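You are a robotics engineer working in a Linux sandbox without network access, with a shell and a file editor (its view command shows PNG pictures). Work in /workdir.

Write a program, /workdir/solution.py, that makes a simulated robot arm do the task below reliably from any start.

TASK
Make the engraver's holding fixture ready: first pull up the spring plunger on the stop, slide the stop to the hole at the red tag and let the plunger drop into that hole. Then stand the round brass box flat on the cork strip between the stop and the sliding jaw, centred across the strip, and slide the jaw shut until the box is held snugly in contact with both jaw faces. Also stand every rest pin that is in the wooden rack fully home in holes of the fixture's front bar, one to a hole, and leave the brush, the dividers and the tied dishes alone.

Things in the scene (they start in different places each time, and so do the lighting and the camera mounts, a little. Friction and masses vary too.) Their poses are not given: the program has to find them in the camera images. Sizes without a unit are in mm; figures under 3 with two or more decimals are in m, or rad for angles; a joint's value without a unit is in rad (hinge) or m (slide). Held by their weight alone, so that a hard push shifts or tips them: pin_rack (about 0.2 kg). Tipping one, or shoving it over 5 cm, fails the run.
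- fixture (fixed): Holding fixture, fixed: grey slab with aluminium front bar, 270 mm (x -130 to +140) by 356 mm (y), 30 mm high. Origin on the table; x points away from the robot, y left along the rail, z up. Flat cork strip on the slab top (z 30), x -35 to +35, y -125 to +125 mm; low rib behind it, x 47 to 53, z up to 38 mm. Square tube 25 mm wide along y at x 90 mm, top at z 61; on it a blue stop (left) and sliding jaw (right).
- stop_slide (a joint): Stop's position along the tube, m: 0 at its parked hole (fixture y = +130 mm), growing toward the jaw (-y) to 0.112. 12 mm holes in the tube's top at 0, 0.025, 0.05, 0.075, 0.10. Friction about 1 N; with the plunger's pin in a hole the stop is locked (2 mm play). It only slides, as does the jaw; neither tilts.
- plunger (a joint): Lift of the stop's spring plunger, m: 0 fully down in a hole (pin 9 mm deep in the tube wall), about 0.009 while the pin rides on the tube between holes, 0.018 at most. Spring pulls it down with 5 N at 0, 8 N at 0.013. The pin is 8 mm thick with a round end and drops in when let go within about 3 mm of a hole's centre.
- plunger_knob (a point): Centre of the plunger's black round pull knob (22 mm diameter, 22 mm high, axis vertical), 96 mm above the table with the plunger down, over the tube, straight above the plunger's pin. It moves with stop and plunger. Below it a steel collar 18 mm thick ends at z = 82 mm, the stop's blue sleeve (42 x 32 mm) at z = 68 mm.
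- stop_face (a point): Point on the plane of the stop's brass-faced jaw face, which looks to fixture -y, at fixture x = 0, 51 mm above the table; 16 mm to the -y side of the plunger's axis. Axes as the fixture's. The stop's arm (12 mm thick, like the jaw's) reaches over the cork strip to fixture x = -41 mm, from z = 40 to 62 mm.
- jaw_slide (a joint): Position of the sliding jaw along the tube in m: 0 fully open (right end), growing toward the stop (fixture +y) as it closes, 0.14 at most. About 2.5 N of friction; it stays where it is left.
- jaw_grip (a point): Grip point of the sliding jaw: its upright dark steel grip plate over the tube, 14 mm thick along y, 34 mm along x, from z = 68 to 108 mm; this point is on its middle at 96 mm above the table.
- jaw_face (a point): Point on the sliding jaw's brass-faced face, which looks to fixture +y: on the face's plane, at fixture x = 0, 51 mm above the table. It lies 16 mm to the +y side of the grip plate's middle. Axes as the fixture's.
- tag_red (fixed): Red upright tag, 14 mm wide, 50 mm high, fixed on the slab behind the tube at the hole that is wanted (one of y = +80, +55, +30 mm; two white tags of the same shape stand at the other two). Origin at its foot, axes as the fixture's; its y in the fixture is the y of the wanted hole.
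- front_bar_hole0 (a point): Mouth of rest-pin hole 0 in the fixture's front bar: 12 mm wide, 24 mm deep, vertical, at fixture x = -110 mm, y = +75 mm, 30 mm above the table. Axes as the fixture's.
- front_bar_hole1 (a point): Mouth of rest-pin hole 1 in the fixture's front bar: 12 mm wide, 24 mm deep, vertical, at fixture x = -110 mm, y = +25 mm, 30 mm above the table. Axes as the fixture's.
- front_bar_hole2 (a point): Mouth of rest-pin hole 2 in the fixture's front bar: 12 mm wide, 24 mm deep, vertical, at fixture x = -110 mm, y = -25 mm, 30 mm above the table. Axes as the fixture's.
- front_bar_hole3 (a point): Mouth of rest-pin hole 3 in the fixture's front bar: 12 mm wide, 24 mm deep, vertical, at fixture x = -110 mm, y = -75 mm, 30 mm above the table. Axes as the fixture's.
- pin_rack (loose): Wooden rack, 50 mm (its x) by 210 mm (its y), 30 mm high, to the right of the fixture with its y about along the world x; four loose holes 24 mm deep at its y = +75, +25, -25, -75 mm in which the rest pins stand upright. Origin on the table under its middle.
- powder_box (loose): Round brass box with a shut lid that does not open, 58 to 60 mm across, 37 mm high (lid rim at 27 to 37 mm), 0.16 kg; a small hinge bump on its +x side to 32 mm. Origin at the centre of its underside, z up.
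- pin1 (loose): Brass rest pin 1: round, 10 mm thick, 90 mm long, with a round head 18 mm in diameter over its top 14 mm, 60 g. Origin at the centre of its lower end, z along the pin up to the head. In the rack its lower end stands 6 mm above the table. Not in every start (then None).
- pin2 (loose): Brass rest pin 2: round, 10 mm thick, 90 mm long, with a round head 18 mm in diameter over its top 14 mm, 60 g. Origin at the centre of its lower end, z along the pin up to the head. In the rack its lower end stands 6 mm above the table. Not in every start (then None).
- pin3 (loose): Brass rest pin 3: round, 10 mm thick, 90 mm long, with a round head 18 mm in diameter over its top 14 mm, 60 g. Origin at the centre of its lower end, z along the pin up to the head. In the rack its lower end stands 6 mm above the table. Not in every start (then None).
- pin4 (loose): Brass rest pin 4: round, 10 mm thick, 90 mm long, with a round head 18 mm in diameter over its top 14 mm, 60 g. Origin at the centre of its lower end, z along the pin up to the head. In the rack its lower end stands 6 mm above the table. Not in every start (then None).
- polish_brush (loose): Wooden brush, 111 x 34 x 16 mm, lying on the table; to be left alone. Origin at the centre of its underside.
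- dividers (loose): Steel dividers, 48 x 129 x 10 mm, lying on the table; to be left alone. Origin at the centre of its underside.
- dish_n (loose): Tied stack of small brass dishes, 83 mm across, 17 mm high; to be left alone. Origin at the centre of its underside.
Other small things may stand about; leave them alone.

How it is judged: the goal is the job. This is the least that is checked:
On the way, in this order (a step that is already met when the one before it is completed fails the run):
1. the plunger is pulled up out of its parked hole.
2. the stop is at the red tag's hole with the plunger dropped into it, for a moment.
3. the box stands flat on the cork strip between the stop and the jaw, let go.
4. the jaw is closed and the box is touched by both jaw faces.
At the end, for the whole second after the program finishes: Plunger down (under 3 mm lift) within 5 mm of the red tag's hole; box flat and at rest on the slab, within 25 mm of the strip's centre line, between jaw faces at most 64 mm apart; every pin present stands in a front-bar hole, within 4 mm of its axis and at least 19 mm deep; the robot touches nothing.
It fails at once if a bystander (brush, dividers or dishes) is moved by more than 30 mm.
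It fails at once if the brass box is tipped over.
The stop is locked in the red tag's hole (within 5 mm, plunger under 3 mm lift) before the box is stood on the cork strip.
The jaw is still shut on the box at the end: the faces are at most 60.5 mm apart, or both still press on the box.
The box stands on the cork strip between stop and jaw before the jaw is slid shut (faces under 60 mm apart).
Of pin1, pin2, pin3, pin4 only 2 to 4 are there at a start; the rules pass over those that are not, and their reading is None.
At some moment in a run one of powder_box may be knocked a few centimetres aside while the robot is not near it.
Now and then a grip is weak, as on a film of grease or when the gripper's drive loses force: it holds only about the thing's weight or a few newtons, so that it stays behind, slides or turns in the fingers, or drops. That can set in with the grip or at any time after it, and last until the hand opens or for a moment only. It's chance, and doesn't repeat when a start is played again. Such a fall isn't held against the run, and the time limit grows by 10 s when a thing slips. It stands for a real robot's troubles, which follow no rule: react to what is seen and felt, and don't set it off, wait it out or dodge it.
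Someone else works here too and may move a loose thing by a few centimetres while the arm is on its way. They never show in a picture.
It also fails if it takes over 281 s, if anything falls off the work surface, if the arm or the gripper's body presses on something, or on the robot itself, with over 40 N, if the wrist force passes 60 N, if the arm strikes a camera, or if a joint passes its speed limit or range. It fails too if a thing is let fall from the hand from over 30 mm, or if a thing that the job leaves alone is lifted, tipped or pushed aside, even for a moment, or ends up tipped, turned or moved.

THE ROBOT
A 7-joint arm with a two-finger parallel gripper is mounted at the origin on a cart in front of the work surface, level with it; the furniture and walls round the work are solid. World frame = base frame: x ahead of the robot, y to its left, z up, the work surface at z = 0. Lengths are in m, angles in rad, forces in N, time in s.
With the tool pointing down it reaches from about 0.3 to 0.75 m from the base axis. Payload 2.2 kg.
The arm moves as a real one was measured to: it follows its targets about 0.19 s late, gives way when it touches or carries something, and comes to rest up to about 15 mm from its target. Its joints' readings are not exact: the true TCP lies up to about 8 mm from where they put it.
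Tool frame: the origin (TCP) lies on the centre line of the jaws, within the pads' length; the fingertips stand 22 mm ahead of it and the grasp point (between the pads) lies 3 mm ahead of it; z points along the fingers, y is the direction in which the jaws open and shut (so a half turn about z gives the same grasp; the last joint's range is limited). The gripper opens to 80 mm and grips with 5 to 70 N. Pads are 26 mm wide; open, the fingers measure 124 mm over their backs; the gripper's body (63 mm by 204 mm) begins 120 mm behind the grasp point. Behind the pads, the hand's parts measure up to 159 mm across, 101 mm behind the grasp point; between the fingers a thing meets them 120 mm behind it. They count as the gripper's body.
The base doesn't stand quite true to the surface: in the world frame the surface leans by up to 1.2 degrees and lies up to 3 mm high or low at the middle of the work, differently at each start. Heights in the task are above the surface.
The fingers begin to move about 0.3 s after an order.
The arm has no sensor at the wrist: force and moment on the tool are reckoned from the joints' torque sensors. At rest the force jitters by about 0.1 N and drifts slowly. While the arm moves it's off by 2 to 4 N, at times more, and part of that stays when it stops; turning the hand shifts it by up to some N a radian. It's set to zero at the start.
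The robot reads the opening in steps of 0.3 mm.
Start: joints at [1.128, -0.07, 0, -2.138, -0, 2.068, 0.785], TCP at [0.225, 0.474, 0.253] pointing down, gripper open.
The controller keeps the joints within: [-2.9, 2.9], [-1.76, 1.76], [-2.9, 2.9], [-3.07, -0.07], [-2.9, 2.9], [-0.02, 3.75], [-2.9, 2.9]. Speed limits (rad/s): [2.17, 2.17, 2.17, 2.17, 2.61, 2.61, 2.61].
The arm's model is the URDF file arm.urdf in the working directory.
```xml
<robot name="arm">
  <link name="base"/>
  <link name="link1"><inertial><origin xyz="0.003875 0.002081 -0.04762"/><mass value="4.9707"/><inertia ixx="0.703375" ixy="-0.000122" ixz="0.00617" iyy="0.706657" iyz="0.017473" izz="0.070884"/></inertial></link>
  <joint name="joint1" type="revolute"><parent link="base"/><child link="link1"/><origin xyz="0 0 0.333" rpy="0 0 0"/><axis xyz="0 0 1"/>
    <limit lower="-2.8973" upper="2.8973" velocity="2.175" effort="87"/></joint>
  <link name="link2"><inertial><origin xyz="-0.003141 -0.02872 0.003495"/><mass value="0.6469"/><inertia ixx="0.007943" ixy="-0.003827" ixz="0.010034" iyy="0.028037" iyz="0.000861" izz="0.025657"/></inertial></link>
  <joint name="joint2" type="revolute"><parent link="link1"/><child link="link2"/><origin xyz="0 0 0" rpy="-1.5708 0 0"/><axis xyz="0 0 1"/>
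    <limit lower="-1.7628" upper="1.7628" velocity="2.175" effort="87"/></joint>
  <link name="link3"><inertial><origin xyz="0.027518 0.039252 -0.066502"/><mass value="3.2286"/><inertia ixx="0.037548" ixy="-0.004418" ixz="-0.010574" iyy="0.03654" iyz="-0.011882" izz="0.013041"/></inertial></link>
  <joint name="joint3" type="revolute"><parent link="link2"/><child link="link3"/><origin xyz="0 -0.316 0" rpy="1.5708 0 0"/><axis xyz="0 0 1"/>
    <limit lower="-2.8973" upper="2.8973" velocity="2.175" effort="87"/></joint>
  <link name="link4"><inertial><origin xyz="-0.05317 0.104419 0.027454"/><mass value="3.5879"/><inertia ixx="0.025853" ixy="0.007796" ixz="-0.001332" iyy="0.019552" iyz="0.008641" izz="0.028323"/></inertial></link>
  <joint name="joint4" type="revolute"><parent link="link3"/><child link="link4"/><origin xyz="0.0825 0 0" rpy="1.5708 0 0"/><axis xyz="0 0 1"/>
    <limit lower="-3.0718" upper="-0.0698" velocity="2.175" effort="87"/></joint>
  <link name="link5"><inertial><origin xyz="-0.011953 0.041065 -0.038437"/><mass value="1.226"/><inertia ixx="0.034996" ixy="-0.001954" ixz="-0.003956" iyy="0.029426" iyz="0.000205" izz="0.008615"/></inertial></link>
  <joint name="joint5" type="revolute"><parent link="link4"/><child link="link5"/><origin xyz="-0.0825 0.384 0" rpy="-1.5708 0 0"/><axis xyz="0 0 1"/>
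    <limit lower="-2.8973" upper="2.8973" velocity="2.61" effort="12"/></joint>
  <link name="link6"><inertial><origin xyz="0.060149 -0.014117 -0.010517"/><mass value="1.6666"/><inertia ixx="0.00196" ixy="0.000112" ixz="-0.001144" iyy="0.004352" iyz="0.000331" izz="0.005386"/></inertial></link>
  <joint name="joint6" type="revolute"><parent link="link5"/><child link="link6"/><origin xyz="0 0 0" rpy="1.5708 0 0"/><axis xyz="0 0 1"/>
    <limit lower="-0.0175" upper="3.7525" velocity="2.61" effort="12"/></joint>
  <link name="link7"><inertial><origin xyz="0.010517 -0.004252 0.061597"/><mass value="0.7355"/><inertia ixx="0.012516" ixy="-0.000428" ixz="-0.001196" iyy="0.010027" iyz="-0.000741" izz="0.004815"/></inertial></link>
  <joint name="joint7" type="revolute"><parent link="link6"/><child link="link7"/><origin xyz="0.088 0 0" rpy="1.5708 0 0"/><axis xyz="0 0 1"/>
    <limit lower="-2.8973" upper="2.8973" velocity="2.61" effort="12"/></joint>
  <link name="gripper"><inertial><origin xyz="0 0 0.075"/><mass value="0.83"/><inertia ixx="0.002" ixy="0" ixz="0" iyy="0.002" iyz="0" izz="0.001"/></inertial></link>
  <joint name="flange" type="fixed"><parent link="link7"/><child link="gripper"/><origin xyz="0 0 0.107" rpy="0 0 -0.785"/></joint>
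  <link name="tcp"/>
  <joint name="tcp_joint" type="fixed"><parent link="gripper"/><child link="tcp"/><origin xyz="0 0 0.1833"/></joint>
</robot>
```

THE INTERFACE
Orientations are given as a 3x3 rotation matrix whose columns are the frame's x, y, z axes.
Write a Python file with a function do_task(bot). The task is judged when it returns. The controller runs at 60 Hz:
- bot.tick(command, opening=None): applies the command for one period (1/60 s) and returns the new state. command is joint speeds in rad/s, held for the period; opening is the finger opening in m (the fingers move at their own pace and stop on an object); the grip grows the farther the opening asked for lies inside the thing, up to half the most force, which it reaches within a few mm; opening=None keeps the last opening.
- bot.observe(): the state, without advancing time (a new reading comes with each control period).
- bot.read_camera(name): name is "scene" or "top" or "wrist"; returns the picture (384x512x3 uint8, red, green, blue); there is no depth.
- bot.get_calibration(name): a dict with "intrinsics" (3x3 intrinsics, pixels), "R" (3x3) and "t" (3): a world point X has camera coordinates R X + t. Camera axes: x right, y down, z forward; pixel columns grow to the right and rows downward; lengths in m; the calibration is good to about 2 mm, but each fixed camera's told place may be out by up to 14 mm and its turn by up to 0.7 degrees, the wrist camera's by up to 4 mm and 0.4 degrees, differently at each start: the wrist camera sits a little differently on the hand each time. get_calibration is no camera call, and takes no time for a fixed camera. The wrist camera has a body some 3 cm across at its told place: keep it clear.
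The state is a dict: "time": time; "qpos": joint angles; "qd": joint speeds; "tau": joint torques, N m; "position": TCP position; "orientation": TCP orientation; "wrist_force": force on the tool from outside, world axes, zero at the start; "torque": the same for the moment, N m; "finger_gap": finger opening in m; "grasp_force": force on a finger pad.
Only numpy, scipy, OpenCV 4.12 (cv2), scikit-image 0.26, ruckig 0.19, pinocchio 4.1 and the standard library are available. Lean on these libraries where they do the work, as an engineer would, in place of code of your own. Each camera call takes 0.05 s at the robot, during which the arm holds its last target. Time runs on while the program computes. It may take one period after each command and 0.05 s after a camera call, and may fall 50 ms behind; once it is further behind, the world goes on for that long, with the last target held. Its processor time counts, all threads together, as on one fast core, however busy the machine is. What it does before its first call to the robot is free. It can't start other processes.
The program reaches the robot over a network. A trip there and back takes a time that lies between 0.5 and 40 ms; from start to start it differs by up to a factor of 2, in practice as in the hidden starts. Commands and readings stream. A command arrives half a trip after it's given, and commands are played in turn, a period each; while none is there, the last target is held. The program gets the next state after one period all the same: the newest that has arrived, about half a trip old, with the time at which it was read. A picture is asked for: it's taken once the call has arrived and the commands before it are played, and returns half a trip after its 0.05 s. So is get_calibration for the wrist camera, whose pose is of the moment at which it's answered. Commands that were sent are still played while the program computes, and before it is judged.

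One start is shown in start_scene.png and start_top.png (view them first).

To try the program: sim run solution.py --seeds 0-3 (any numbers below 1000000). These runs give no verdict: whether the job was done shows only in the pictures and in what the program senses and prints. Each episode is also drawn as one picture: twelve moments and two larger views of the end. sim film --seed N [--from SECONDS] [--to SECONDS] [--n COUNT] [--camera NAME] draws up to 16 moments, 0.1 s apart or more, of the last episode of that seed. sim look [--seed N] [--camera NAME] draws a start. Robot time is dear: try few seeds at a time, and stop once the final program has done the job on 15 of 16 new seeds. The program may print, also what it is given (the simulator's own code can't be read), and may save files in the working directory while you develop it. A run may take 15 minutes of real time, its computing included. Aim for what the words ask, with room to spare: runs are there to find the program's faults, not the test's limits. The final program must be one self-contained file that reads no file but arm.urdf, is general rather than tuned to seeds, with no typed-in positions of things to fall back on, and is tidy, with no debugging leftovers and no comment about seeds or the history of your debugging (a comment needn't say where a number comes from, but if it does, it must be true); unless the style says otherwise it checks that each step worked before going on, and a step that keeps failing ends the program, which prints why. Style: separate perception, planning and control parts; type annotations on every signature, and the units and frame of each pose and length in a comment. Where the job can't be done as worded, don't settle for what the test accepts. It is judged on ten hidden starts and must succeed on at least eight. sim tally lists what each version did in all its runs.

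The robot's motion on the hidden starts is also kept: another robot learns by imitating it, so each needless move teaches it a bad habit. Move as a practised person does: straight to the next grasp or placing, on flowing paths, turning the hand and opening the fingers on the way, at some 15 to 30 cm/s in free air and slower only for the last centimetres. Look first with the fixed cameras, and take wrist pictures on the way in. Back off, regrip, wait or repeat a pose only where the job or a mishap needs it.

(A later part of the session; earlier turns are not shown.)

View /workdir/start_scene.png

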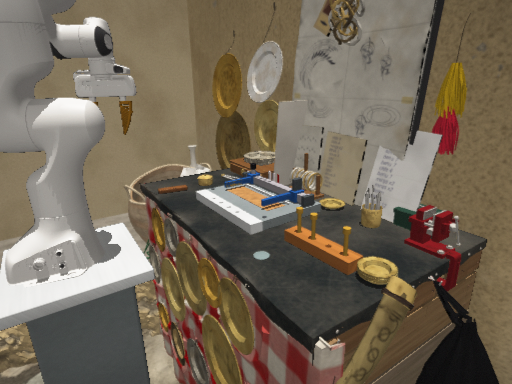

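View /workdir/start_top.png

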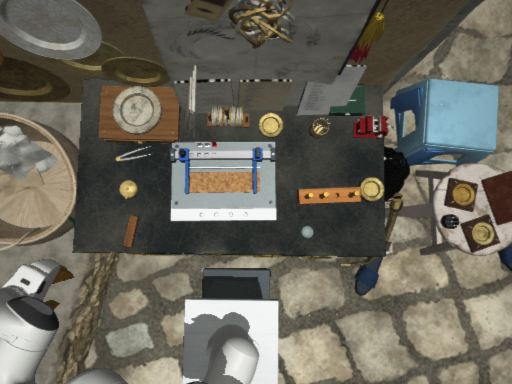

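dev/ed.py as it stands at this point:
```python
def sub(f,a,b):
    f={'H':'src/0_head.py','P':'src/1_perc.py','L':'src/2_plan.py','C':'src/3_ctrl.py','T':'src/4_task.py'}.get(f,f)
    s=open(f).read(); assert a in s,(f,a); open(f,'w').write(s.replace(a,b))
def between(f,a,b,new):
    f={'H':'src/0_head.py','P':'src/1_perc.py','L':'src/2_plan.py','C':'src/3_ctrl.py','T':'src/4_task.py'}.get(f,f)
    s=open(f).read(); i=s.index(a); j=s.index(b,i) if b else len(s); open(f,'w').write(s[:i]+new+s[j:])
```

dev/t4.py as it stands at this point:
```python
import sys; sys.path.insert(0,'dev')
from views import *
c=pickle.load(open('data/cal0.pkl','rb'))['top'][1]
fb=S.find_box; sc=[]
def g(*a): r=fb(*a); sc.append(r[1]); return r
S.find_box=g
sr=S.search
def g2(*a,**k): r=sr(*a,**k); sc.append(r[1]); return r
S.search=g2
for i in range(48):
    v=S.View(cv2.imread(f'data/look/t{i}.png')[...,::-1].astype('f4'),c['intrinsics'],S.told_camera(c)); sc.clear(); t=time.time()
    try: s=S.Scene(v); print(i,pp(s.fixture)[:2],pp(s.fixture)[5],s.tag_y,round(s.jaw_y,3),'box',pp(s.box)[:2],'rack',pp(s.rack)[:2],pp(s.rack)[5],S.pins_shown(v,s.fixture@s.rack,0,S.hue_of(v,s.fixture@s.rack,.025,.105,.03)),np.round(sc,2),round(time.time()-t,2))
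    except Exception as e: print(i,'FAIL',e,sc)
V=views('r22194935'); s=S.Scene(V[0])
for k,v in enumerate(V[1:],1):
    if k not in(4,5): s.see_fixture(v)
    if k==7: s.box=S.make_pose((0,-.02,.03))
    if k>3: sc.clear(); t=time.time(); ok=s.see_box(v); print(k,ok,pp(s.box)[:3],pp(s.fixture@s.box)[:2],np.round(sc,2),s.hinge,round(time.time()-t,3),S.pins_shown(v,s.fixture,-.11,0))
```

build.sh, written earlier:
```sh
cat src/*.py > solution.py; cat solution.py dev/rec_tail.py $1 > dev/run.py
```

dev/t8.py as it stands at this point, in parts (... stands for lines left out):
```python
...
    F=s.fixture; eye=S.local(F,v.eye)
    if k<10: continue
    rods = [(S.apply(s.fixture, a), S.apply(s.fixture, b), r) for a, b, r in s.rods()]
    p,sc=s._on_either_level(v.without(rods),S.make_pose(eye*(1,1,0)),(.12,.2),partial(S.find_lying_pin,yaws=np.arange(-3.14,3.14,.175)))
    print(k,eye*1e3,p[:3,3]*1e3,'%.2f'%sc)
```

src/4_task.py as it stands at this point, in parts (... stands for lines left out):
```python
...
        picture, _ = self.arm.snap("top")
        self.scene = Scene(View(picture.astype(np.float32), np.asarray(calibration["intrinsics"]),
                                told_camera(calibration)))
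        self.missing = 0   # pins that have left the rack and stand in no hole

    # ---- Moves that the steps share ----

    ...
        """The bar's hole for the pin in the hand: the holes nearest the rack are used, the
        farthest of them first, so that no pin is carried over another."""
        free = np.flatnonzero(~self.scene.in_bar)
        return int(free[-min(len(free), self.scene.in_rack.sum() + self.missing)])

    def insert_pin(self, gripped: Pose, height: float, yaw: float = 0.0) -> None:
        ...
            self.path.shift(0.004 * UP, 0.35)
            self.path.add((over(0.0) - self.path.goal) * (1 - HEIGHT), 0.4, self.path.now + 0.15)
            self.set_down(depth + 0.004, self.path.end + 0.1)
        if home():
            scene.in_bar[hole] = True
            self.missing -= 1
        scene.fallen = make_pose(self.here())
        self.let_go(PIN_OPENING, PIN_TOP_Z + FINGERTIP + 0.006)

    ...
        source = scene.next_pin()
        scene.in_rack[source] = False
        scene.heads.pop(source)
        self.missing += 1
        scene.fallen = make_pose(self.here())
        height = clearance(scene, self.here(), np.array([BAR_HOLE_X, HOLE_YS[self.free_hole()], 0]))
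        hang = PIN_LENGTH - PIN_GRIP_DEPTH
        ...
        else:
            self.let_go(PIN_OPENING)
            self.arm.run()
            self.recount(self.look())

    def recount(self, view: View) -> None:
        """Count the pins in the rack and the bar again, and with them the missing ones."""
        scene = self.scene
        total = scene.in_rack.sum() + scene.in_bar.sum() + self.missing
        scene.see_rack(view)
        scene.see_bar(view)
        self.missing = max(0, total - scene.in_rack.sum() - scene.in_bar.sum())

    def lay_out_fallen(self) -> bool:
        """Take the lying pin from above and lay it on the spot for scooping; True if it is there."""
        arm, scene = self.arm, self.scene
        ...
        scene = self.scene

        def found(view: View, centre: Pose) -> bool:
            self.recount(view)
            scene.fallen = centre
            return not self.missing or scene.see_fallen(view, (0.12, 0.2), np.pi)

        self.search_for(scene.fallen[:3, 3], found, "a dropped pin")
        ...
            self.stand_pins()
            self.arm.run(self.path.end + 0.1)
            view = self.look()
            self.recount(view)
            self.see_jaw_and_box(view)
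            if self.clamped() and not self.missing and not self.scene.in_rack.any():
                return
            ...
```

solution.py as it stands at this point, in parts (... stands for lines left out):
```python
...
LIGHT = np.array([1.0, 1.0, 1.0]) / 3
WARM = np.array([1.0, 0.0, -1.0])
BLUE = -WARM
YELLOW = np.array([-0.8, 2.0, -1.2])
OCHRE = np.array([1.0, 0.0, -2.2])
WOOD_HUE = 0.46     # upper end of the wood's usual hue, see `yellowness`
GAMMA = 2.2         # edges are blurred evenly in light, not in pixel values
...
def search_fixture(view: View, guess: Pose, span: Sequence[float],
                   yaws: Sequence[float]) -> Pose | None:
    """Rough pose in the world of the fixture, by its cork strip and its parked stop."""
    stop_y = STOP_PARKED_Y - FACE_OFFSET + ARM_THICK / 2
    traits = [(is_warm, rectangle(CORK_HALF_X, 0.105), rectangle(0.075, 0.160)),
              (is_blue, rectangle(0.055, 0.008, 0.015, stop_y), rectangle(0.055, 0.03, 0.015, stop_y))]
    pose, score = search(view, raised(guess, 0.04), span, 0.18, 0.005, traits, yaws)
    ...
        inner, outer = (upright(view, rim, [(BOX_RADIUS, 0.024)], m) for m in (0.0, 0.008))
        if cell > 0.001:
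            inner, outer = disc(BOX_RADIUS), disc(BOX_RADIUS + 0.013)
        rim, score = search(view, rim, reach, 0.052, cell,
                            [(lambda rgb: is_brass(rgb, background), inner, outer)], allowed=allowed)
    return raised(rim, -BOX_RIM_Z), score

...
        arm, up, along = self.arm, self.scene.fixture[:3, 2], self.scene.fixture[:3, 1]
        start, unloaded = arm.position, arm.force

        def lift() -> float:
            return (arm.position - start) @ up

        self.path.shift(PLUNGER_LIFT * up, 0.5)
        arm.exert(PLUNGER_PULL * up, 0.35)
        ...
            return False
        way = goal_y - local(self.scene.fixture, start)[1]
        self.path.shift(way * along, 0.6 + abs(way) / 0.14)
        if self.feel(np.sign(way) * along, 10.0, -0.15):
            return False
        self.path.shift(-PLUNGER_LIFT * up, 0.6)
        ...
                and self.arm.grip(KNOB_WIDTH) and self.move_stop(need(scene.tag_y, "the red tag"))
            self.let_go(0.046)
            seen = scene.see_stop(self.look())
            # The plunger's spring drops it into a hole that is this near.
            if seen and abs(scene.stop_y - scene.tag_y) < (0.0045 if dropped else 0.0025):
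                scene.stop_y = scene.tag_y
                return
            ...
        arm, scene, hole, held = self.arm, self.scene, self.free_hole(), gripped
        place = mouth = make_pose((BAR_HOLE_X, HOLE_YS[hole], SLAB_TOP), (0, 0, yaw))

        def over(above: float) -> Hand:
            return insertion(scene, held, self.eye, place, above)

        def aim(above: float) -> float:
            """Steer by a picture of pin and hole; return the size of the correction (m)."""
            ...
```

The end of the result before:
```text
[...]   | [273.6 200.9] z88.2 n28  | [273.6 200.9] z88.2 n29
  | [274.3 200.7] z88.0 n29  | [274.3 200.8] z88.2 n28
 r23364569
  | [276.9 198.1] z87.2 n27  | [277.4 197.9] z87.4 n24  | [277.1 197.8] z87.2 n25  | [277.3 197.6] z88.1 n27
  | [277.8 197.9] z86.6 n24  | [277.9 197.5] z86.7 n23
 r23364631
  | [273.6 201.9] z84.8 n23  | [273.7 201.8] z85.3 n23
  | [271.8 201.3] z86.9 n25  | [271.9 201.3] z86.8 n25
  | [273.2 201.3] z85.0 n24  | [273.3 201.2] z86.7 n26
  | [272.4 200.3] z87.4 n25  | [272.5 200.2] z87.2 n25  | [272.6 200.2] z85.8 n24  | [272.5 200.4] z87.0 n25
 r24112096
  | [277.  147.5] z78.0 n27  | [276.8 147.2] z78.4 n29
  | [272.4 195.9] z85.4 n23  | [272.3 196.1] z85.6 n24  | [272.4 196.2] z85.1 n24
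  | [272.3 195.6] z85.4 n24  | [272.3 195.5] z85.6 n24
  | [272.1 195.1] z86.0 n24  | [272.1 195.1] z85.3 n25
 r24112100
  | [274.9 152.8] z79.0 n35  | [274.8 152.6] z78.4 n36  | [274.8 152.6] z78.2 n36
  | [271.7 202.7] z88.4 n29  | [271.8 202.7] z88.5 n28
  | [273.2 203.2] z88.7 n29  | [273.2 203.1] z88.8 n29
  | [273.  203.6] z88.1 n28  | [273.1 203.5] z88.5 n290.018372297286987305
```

```bash
cd /workdir && cat > dev/lint.py <<'E'
import ast,re
src=open('solution.py').read(); t=ast.parse(src)
names=set()
for n in ast.walk(t):
    if isinstance(n,(ast.FunctionDef,ast.ClassDef)): names.add(n.name)
    if isinstance(n,ast.Name) and isinstance(n.ctx,ast.Store): names.add(n.id)
    if isinstance(n,ast.Attribute) and isinstance(n.ctx,ast.Store): names.add(n.attr)
    if isinstance(n,ast.alias): names.add(n.asname or n.name)
    if isinstance(n,ast.FunctionDef):
        if n.returns is None or any(a.annotation is None and a.arg!='self' for a in n.args.args): print('annot',n.name)
        if not ast.get_docstring(n) and n.name!='__init__': print('nodoc',n.name,n.lineno)
        used={x.id for x in ast.walk(n) if isinstance(x,ast.Name)}
        for a in n.args.args:
            if a.arg not in used: print('unused arg',n.name,a.arg)
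loads={n.id for n in ast.walk(t) if isinstance(n,ast.Name) and isinstance(n.ctx,ast.Load)}|{n.attr for n in ast.walk(t) if isinstance(n,ast.Attribute) and isinstance(n.ctx,ast.Load)}
print('unused',names-loads)
import builtins
args={a.arg for n in ast.walk(t) if isinstance(n,(ast.FunctionDef,ast.Lambda)) for a in n.args.args}
print('undefined',{n.id for n in ast.walk(t) if isinstance(n,ast.Name)}-names-args-set(dir(builtins)))
for i,l in enumerate(src.split('\n'),1):
    if len(l)>100: print(i,len(l),l)
E
python dev/lint.py; sed -n 225,252p src/1_perc.py
```

```text
nodoc inside 225
nodoc closed 1223
nodoc lift 1400
nodoc above 1444
nodoc found 1464
nodoc over 1547
nodoc found 1647
unused {'do_task', 'YELLOW', '_', '__init__', 'annotations'}
undefined {'failure'}
360 102             weight = usable / (1 + ((miss - slopes @ change) / tolerance) ** 2) ** 2 / EDGE_NOISE ** 2
433 103               (is_blue, rectangle(0.055, 0.008, 0.015, stop_y), rectangle(0.055, 0.03, 0.015, stop_y))]
509 101                             [(lambda rgb: is_brass(rgb, background), inner, outer)], allowed=allowed)
617 118     pose, _ = fit_pose(replace(view, rgb=cv2.merge([255 * warm.astype(np.float32)] * 3)), pose, pin_edges(eye, LIGHT),
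667 103         self.heads: dict[int, Pose] = {}           # tops of pins as seen, by hole, in the rack's frame
686 105         return self.on_slab(points) & (np.abs(local(self.fixture, points)[..., 0]) > CORK_HALF_X + 0.006)
716 101         """The best match of a brass thing on the table, the bare slab or the cork, and its score."""
804 102     def see_fallen(self, view: View, span: Sequence[float] = (0.04, 0.04), turn: float = 0.7) -> bool:
839 102     return hand_of(frame @ make_pose(point, (0, 0, yaw)) @ make_pose((0, 0, 0), (0, -tilt, 0)) @ DOWN)
1025 101     """Height (m) above the table that a pin's foot needs between two points of the fixture frame."""
1445 103             return hand_at(scene.fixture, box_place(scene) + (0, -play, BOX_GRIP_Z + hover), np.pi / 2)
1477 102             beside = scene.off_slab(apply(scene.fixture, scene.box[:3, 3])) and scene.box[1, 3] > 0.25
1621 101         """Take the lying pin from above and lay it on the spot for scooping; True if it is there."""
1634 102             self.path.travel(hand_at(scene.fixture @ spot, (0, 0, FINGERTIP + 0.03), np.pi * reverse))
    """Edges of a pose's own frame, in its outer frame."""
    return np.c_[apply(pose, edges[:, :3]), edges[:, 3:6] @ pose[:3, :3].T, edges[:, 6:]]


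def find_edges(view: View, edges: Array, reach: int) -> tuple[Array, Array, Array, Array]:
    """Look up to `reach` pixels to either side of each model edge (world). Returns the pixels
    found, the directions searched along, which edges are in view and which were found."""
    pixels = view.project(edges[:, :3])
    along = unit(view.project(edges[:, :3] + 1e-4 * edges[:, 3:6]) - pixels)
    left = np.c_[along[:, 1], -along[:, 0]]
    steps = np.arange(-reach - 2, reach + 3)
    colours = view.colours(pixels[:, None] + steps[:, None] * left[:, None])
    profile = np.einsum("nsc,nc->ns", colours ** GAMMA, edges[:, 6:])
    slope = profile[:, 2:] - profile[:, :-2]
    level = (colours @ LIGHT).max(axis=1, keepdims=True) + 1.0
    slope /= 2 * GAMMA * level ** (GAMMA - 1)
    nearness = 1 - 0.5 * (steps[2:-2] / reach) ** 2
    peak = np.argmax(slope[:, 1:-1] * nearness, axis=1) + 1
    low, top, high = (slope[np.arange(len(edges)), peak + k] for k in (-1, 0, 1))
    offset = steps[peak + 1] + np.clip(0.5 * (low - high) / np.minimum(low - 2 * top + high, -1e-6),
                                       -1.0, 1.0)
    found = pixels + offset[:, None] * left
    shown = view.shows(pixels) & view.shows(found)
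    return found, left, shown, shown & (top > MIN_EDGE)


def fit_edges(view: View, model: Callable[[Array], Array], spread: Sequence[float],
              reaches: Sequence[int]) -> tuple[Array, Array]:
```

```bash
cd /workdir && PYTHONPATH=dev:$PYTHONPATH python - <<'E'
from ed import *
sub('P','YELLOW = np.array([-0.8, 2.0, -1.2])\n','')
sub('P','''            weight = usable / (1 + ((miss - slopes @ change) / tolerance) ** 2) ** 2 / EDGE_NOISE ** 2
''','''            weight = usable / (EDGE_NOISE * (1 + ((miss - slopes @ change) / tolerance) ** 2)) ** 2
''')
sub('P','''    stop_y = STOP_PARKED_Y - FACE_OFFSET + ARM_THICK / 2
''','''    y = STOP_PARKED_Y - FACE_OFFSET + ARM_THICK / 2
''')
sub('P','rectangle(0.055, 0.008, 0.015, stop_y), rectangle(0.055, 0.03, 0.015, stop_y)','rectangle(0.055, 0.008, 0.015, y), rectangle(0.055, 0.03, 0.015, y)')
sub('P','''        rim, score = search(view, rim, reach, 0.052, cell,
                            [(lambda rgb: is_brass(rgb, background), inner, outer)], allowed=allowed)''','''        traits = [(partial(is_brass, background=background), inner, outer)]
        rim, score = search(view, rim, reach, 0.052, cell, traits, allowed=allowed)''')
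sub('P','(lambda rgb: is_brass(rgb, background), inner','(partial(is_brass, background=background), inner')
sub('P','''    warm = is_warm(view.rgb)
    pose, _ = fit_pose(replace(view, rgb=cv2.merge([255 * warm.astype(np.float32)] * 3)), pose, pin_edges(eye, LIGHT),
                       spread, (16, 8, 3))''','''    warm = cv2.merge([255 * is_warm(view.rgb).astype(np.float32)] * 3)
    pose, _ = fit_pose(replace(view, rgb=warm), pose, pin_edges(eye, LIGHT), spread, (16, 8, 3))''')
sub('P',"# tops of pins as seen, by hole, in the rack's frame","# tops of pins by hole, in the rack's frame")
sub('P','''        return self.on_slab(points) & (np.abs(local(self.fixture, points)[..., 0]) > CORK_HALF_X + 0.006)''','''        x = local(self.fixture, points)[..., 0]
        return self.on_slab(points) & (np.abs(x) > CORK_HALF_X + 0.006)''')
sub('P','The best match of a brass thing on the table, the bare slab or the cork, and its score.','The best match of a brass thing on table, bare slab or cork, and its score.')
sub('P','_on_either_level(self, view: View, near: Pose, span: Sequence[float],\n                         find','_on_any_ground(self, view: View, near: Pose, span: Sequence[float],\n                       find')
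sub('P','_on_either_level','_on_any_ground')
sub('P','def see_fallen(self, view: View, span: Sequence[float] = (0.04, 0.04), turn: float = 0.7) -> bool:','def see_fallen(self, view: View, span: Sequence[float] = (0.04, 0.04),\n                   turn: float = 0.7) -> bool:')
sub('L','''    return hand_of(frame @ make_pose(point, (0, 0, yaw)) @ make_pose((0, 0, 0), (0, -tilt, 0)) @ DOWN)''','''    lean = make_pose((0, 0, 0), (0, -tilt, 0))
    return hand_of(frame @ make_pose(point, (0, 0, yaw)) @ lean @ DOWN)''')
sub('L',"Height (m) above the table that a pin's foot needs between two points of the fixture frame.","Height (m) above the table that a pin's foot needs between two points (m, fixture frame).")
sub('T','''            return hand_at(scene.fixture, box_place(scene) + (0, -play, BOX_GRIP_Z + hover), np.pi / 2)''','''            """Over the box's place, `play` (m) further from the stop."""
            point = box_place(scene) + (0, -play, BOX_GRIP_Z + hover)
            return hand_at(scene.fixture, point, np.pi / 2)''')
sub('T','''            beside = scene.off_slab(apply(scene.fixture, scene.box[:3, 3])) and scene.box[1, 3] > 0.25
''','''            beside = scene.box[1, 3] > SLAB_HALF_Y + 0.07   # no way there leads over the fixture
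''')
sub('T','# no way there leads over the fixture','# well clear of the fixture')
sub('T','Take the lying pin from above and lay it on the spot for scooping; True if it is there.','Take the lying pin from above and lay it out for scooping; True if that worked.')
sub('T','''            self.path.travel(hand_at(scene.fixture @ spot, (0, 0, FINGERTIP + 0.03), np.pi * reverse))''','''            above = hand_at(scene.fixture @ spot, (0, 0, FINGERTIP + 0.03), np.pi * reverse)
            self.path.travel(above)''')
sub('T','''        def lift() -> float:
''','''        def lift() -> float:
            """How far (m) the hand is above where it gripped."""
''')
sub('T','''        def over(above: float) -> Hand:
''','''        def over(above: float) -> Hand:
            """With the pin's foot this high (m) above the hole's mouth."""
''')
sub('T','self.feel(np.sign(way) * along, 10.0, -0.15)','self.feel(np.sign(way) * along, 10.0, -0.15, arm.empty)')
sub('T','''            # The plunger's spring drops it into a hole that is this near.
            if seen and abs(scene.stop_y - scene.tag_y) < (0.0045 if dropped else 0.0025):''','''            # If the plunger was not felt to drop, it must be near enough for its spring to drop it.
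            if seen and abs(scene.stop_y - scene.tag_y) < (0.006 if dropped else 0.0025):''')
E
sed -i 's/_on_either_level/_on_any_ground/' dev/t8.py; sh dev/build.sh; python dev/lint.py; python dev/replay.py r24112096 0 1 | grep -c .; python dev/t4.py | grep -c FAIL; sim run solution.py --seeds 100-103
```

```text
nodoc inside 224
nodoc closed 1224
nodoc found 1468
nodoc found 1653
unused {'__init__', 'annotations', 'do_task', '_'}
undefined {'failure'}
121
0
seed 100: ran (50.25 s, 0.06 s of it while the program computed)
  peaks (forces smoothed over 0.04 s; joint_speed as a share of its limit): {'wrist_N': 10.24, 'joint_speed': 0.55}; upsets: ['powder_box knocked at 19.5 s']
  printed:
    done: stop locked, box clamped, 4 pins in the front bar
seed 101: ran (41.89 s, 0.07 s of it while the program computed)
  peaks (forces smoothed over 0.04 s; joint_speed as a share of its limit): {'wrist_N': 11.89, 'joint_speed': 0.54}; upsets: ['powder_box knocked at 33.8 s']
  printed:
    done: stop locked, box clamped, 3 pins in the front bar
seed 102: ran (53.78 s, 0.1 s of it while the program computed)
  peaks (forces smoothed over 0.04 s; joint_speed as a share of its limit): {'wrist_N': 10.99, 'joint_speed': 0.41}; upsets: ['powder_box was moved 26 mm at 1.7 s']
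  printed:
    the thing has slipped out of the hand
    the box is not on the cork yet
    done: stop locked, box clamped, 4 pins in the front bar
seed 103: ran (53.88 s, 0.66 s of it while the program computed)
  peaks (forces smoothed over 0.04 s; joint_speed as a share of its limit): {'wrist_N': 11.26, 'joint_speed': 0.5}; upsets: ['powder_box was moved 18 mm at 1.6 s', 'powder_box knocked at 35.3 s']
  printed:
    the grip gave way on lifting
    the grip gave way on lifting
    the last look shows something amiss
    gave up: a dropped pin cannot be found
seed 100 drawn, picture: /workdir/pics/film_20_100.png
seed 101 drawn, picture: /workdir/pics/film_20_101.png
seed 102 drawn, picture: /workdir/pics/film_20_102.png
seed 103 drawn, picture: /workdir/pics/film_20_103.png
4 run
```

View /workdir/pics/film_20_103.png

View /workdir/pics/film_20_102.png

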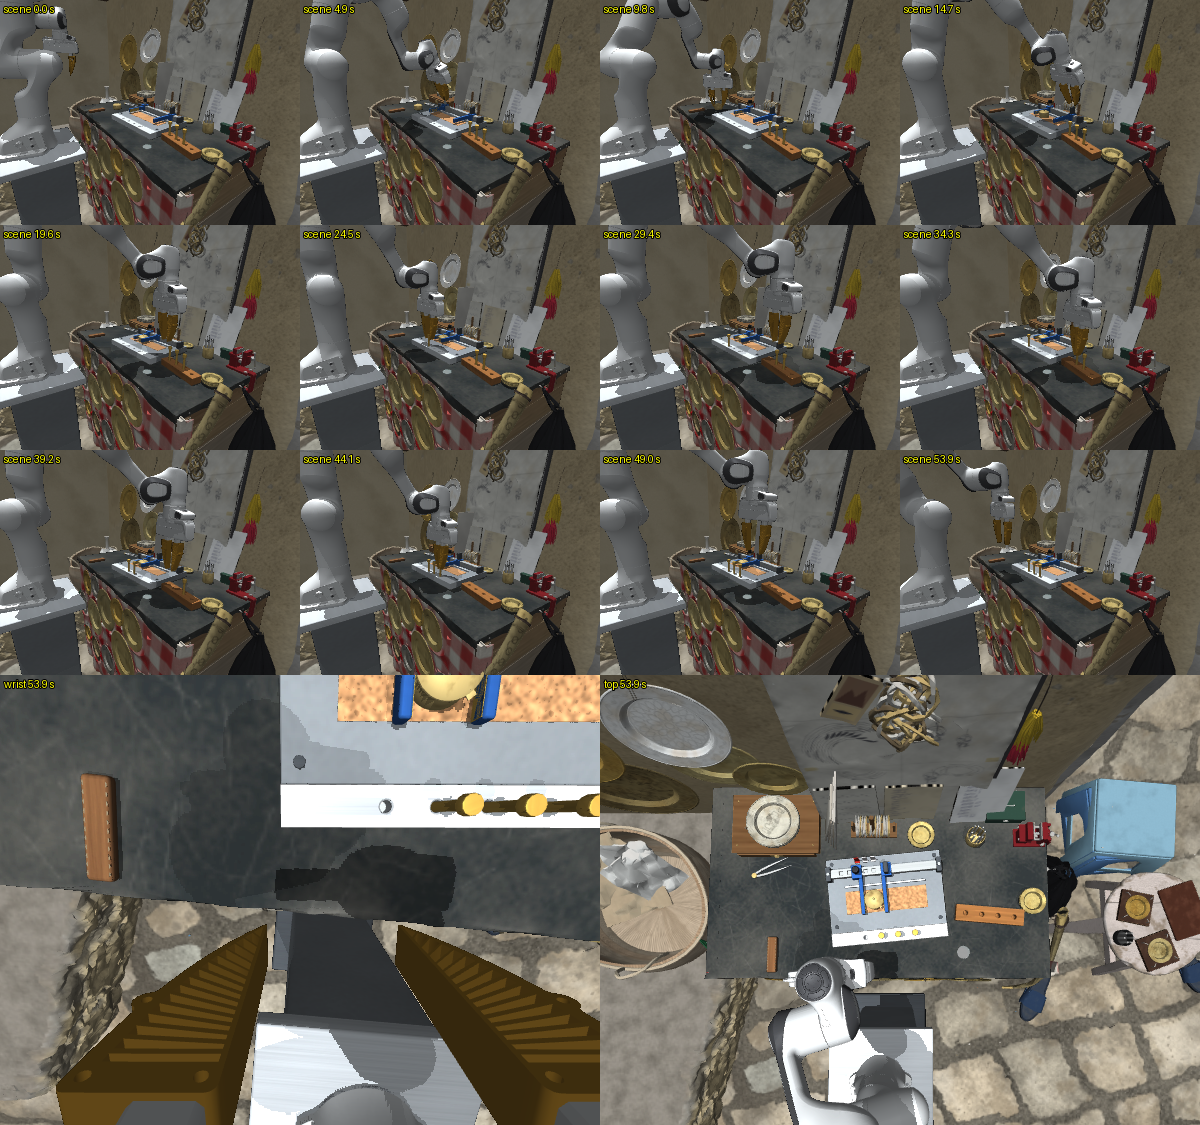

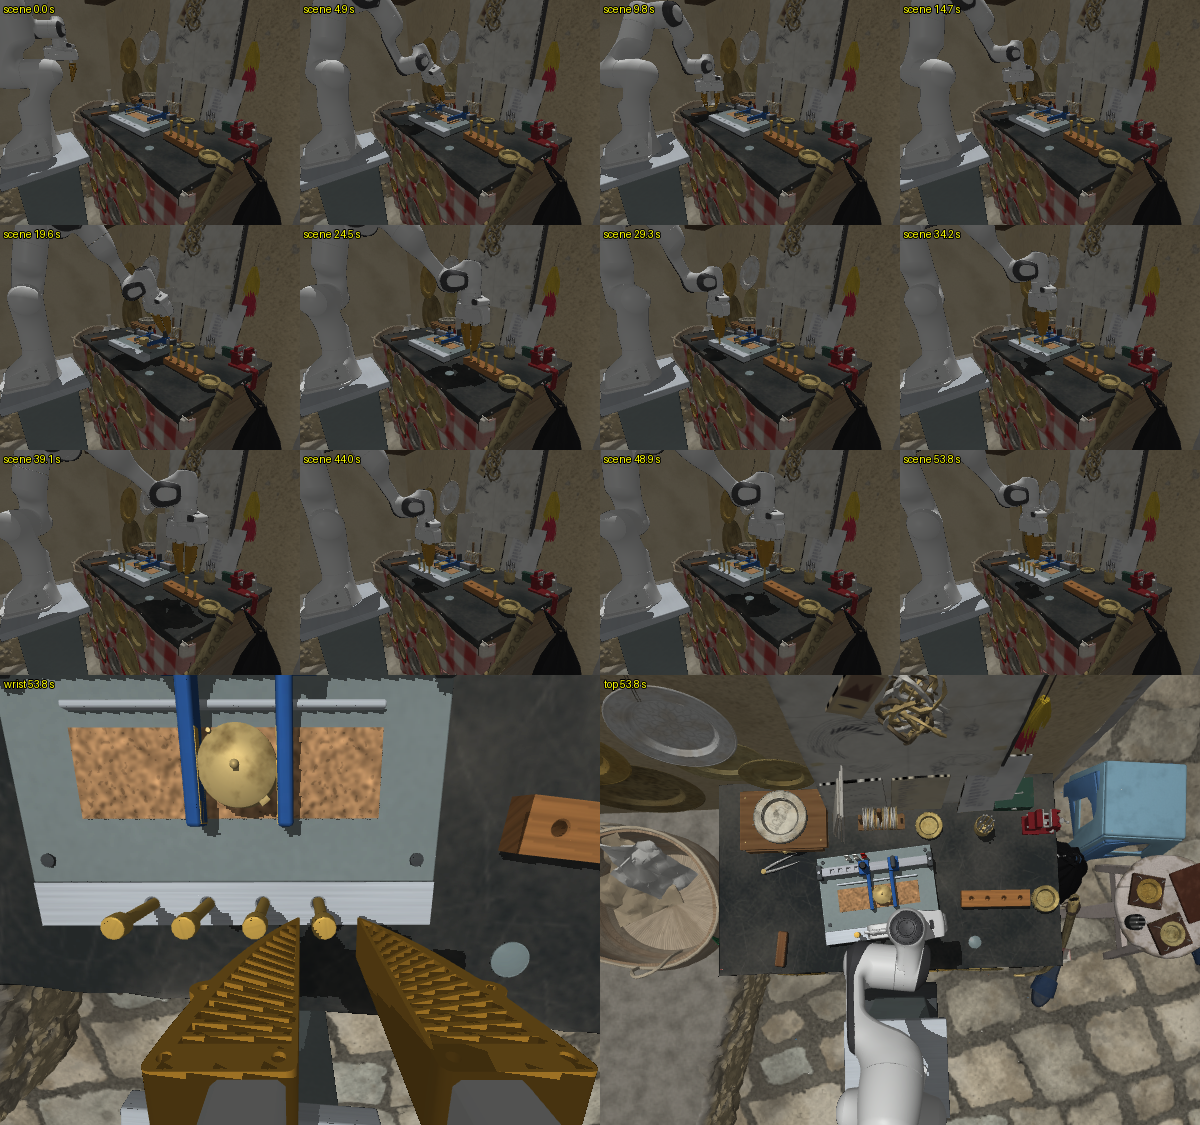

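```bash
cd /workdir && PYTHONPATH=dev:$PYTHONPATH python - <<'E'
from ed import *
sub('P','''        self._count_rack(top)
''','''        self._count_rack(top)
        self.pins = int(self.in_rack.sum())

    @property
    def missing(self) -> int:
        """How many pins stand neither in the rack nor in the bar."""
        return max(0, self.pins - int(self.in_rack.sum() + self.in_bar.sum()))
''')
between('P','    def see_bar(','    def see_fallen','''    def see_bar(self, view: View) -> bool:
        """Note which holes of the front bar are filled."""
        if not self.see_fixture(view):
            return False
        shown = pins_shown(view, self.fixture, BAR_HOLE_X, 0.0)
        x, y, _ = local(self.fixture, view.eye)
        in_line = np.abs(y - HOLE_YS) > max(0.1, 3 * abs(x - BAR_HOLE_X))   # pins hide each other
        unsure = in_line | np.isnan(shown)
        self.in_bar = np.where(unsure, self.in_bar, shown > SHOWN_IN_BAR)
        return not unsure.any()

''')
sub('P','np.abs(y - HOLE_YS)','np.abs(y - np.array(HOLE_YS))')
sub('P','''        in_line = np.abs(y - np.array(HOLE_YS)) > max(0.1, 3 * abs(x - BAR_HOLE_X))   # pins hide each other
''','''        # Seen along the bar from afar, a pin covers the holes behind it.
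        in_line = np.abs(y - np.array(HOLE_YS)) > max(0.1, 3 * abs(x - BAR_HOLE_X))
''')
sub('T',"        self.missing = 0   # pins that have left the rack and stand in no hole\n","")
sub('T','''        if home():
            scene.in_bar[hole] = True
            self.missing -= 1
''','''        scene.in_bar[hole] = home()
''')
sub('T','        self.missing += 1\n','')
between('T','    def recount(','    def lay_out_fallen','')
sub('T','            self.recount(self.look())','            scene.see_rack(self.look())')
sub('T','''            self.recount(view)
            scene.fallen = centre''','''            scene.see_rack(view)
            scene.see_bar(view)
            scene.fallen = centre''')
sub('T','''            self.recount(view)
            self.see_jaw_and_box(view)
            if self.clamped() and not self.missing and''','''            self.scene.see_bar(view)
            self.see_jaw_and_box(view)
            if self.clamped() and not self.scene.missing and''')
sub('T','self.scene.in_rack.sum() + self.missing','self.scene.in_rack.sum() + self.scene.missing')
sub('T','self.missing','scene.missing')
sub('T','if self.clamped() and not self.scene.missing and not self.scene.in_rack.any():','if self.clamped() and not self.scene.missing:')
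E
sh dev/build.sh; python dev/lint.py; for l in r24112096 r24112100; do python dev/replay.py $l 0 1 | tail -1; done; sed -n '/def free_hole/,$p' src/4_task.py
```

View /workdir/pics/film_20_100.png

View /workdir/pics/film_20_101.png

```text
nodoc inside 224
nodoc closed 1234
nodoc found 1477
nodoc found 1651
unused {'do_task', '__init__', '_', 'annotations'}
undefined {'failure'}
gave up: the hand cannot get to where it has to be
done: stop locked, box clamped, 4 pins in the front bar
    def free_hole(self) -> int:
        """The bar's hole for the pin in the hand: the holes nearest the rack are used, the
        farthest of them first, so that no pin is carried over another."""
        free = np.flatnonzero(~self.scene.in_bar)
        return int(free[-min(len(free), self.scene.in_rack.sum() + self.scene.missing)])

    def insert_pin(self, gripped: Pose, height: float, yaw: float = 0.0) -> None:
        """Carry a lifted pin, its foot `height` (m) above the table, and stand it in the front
        bar with the hand turned by `yaw` (rad). `gripped` is its top's pose in the tool frame."""
        arm, scene, hole, held = self.arm, self.scene, self.free_hole(), gripped
        place = mouth = make_pose((BAR_HOLE_X, HOLE_YS[hole], SLAB_TOP), (0, 0, yaw))

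        def over(above: float) -> Hand:
            """With the pin's foot this high (m) above the hole's mouth."""
            return insertion(scene, held, self.eye, place, above)

        def aim(above: float) -> float:
            """Steer by a picture of pin and hole; return the size of the correction (m)."""
            nonlocal held
            view = self.look()
            scene.see_fixture(view)
            seen = fit_held_pin(view, gripped)
            held = held if seen is None else seen
            change = over(above) - self.path.goal
            self.path.steer(over(above))
            return float(np.linalg.norm(change[:2]))

        def home() -> bool:
            """Whether the pin's foot is down in the bar."""
            foot = apply(arm.pose @ held, (0, 0, -PIN_LENGTH))
            return local(scene.fixture, foot)[2] < PIN_FOOT_Z + 0.012

        above, depth = max(PIN_HOVER, height - SLAB_TOP), SLAB_TOP - PIN_FOOT_Z
        self.path.travel(over(above))
        if self.carry(0.4):
            aim(above)
            self.path.add(over(0.008) - self.path.goal, None, self.path.end - 0.35)
            for lead in (0.15, 0.0, 0.0):
                if not self.carry(lead) or aim(0.008) < 0.002:
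                    break
        if not arm.empty():
            self.path.add(over(-0.002) - self.path.goal, 0.55, self.path.end - 0.2)
            self.set_down(depth - 0.002, self.path.end - 0.2)
        for probe in hole_probes():
            if home() or arm.empty():
                break
            print("the pin has not gone into its hole yet")
            place = mouth @ make_pose(probe)
            self.path.shift(0.004 * UP, 0.35)
            self.path.add((over(0.0) - self.path.goal) * (1 - HEIGHT), 0.4, self.path.now + 0.15)
            self.set_down(depth + 0.004, self.path.end + 0.1)
        scene.in_bar[hole] = home()
        scene.fallen = make_pose(self.here())
        self.let_go(PIN_OPENING, PIN_TOP_Z + FINGERTIP + 0.006)

    def fetch_from_rack(self) -> None:
        """Take the rack's next pin to the front bar."""
        scene = self.scene
        if not (self.reach(pin_grasp, scene.see_rack, (-0.018, 0, 0.042), PIN_OPENING)
                and self.arm.grip(2 * HEAD_RADIUS)):
            self.let_go(PIN_OPENING)
            return
        source = scene.next_pin()
        scene.in_rack[source] = False
        scene.heads.pop(source)
        scene.fallen = make_pose(self.here())
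        height = clearance(scene, self.here(), np.array([BAR_HOLE_X, HOLE_YS[self.free_hole()], 0]))
        hang = PIN_LENGTH - PIN_GRIP_DEPTH
        if self.pick_up(PIN_WEIGHT, hang + height + 0.003, hang + max(height + 0.01, 0.055)):
            self.insert_pin(make_pose((0, 0, -PIN_GRIP_DEPTH)) @ DOWN, height)
        else:
            self.let_go(PIN_OPENING)
            self.arm.run()
            scene.see_rack(self.look())

    def lay_out_fallen(self) -> bool:
        """Take the lying pin from above and lay it out for scooping; True if that worked."""
        arm, scene = self.arm, self.scene
        hover = OVER_ALL - FINGERTIP - scene.fallen[2, 3]
        self.reach(shaft_grasp, scene.see_fallen, (0, 0, hover), 0.032, OVER_ALL)
        reverse = out_of_turn(scene)
        if self.here()[2] < OVER_ALL - 0.03:
            self.path.shift(-0.040 * UP, 1.6, self.path.end - 0.2)
            self.feel(-UP, 4.0)
            self.path.shift(0.001 * UP, 0.2)
        laid = arm.grip(2 * PIN_RADIUS) and self.pick_up(PIN_WEIGHT, OVER_ALL, OVER_ALL + 0.02)
        if laid:
            # A pin that is held the other way round can be turned only part of the way.
            spot = scoop_spot(scene) @ make_pose((0, 0, 0), (0, 0, 0.6 * reverse))
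            above = hand_at(scene.fixture @ spot, (0, 0, FINGERTIP + 0.03), np.pi * reverse)
            self.path.travel(above)
            laid = self.carry(0.3)
            scene.fallen = spot if laid else make_pose(self.here())
        if laid:
            self.set_down(0.028, self.path.now)
        self.let_go(0.032, 0.07 if laid else OVER_ALL)
        return laid

    def fetch_fallen(self) -> None:
        """Find a dropped pin, lay it where the hand has room to take it at a slant, and take it
        from there to the front bar."""
        scene = self.scene

        def found(view: View, centre: Pose) -> bool:
            scene.see_rack(view)
            scene.see_bar(view)
            scene.fallen = centre
            return not scene.missing or scene.see_fallen(view, (0.12, 0.2), np.pi)

        self.search_for(scene.fallen[:3, 3], found, "a dropped pin")
        if not scene.missing:
            return
        for _ in range(2):
            off = np.linalg.inv(scoop_spot(scene)) @ scene.fallen
            if np.linalg.norm(off[:3, 3]) < 0.05 and abs(heading(off)) < 0.35:
                break
            if not self.lay_out_fallen():
                return
        height = HANDLE_TOP + 0.012
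        if self.reach(scoop_grasp, scene.see_fallen, (0, -0.01, 0.05), PIN_OPENING) \
                and self.arm.grip(2 * HEAD_RADIUS) \
                and self.pick_up(PIN_WEIGHT, height, height + PIN_LENGTH):
            self.insert_pin(scooped(scene), height, SCOOP_YAW)
        else:
            self.let_go(PIN_OPENING)

    def stand_pins(self) -> None:
        """Stand every pin in the front bar."""
        scene, setbacks = self.scene, 0
        while scene.missing or scene.in_rack.any():
            standing = scene.in_bar.sum()
            if scene.missing:
                self.fetch_fallen()
            else:
                self.fetch_from_rack()
            setbacks = setbacks + 1 if scene.in_bar.sum() <= standing else 0
            if setbacks > ATTEMPTS:
                raise StepFailed("a pin could not be brought to the front bar")

    # ---- The whole ----

    def run(self) -> None:
        """Do the task, and put right what a last look shows to be amiss."""
        self.set_stop()
        for _ in range(ATTEMPTS):
            if not self.clamped():
                self.clamp_box()
            self.stand_pins()
            self.arm.run(self.path.end + 0.1)
            view = self.look()
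            self.scene.see_bar(view)
            self.see_jaw_and_box(view)
            if self.clamped() and not self.scene.missing:
                return
            print("the last look shows something amiss")
        raise StepFailed("the fixture does not stay ready")


def do_task(bot: Any) -> None:
    """Set the stop, clamp the box and stand the pins; print why if a step keeps failing."""
    try:
        job = Job(bot, pin.buildModelFromUrdf("arm.urdf"))
        job.run()
        print(f"done: stop locked, box clamped, {job.scene.in_bar.sum()} pins in the front bar")
    except StepFailed as failure:
        print(f"gave up: {failure}")
```

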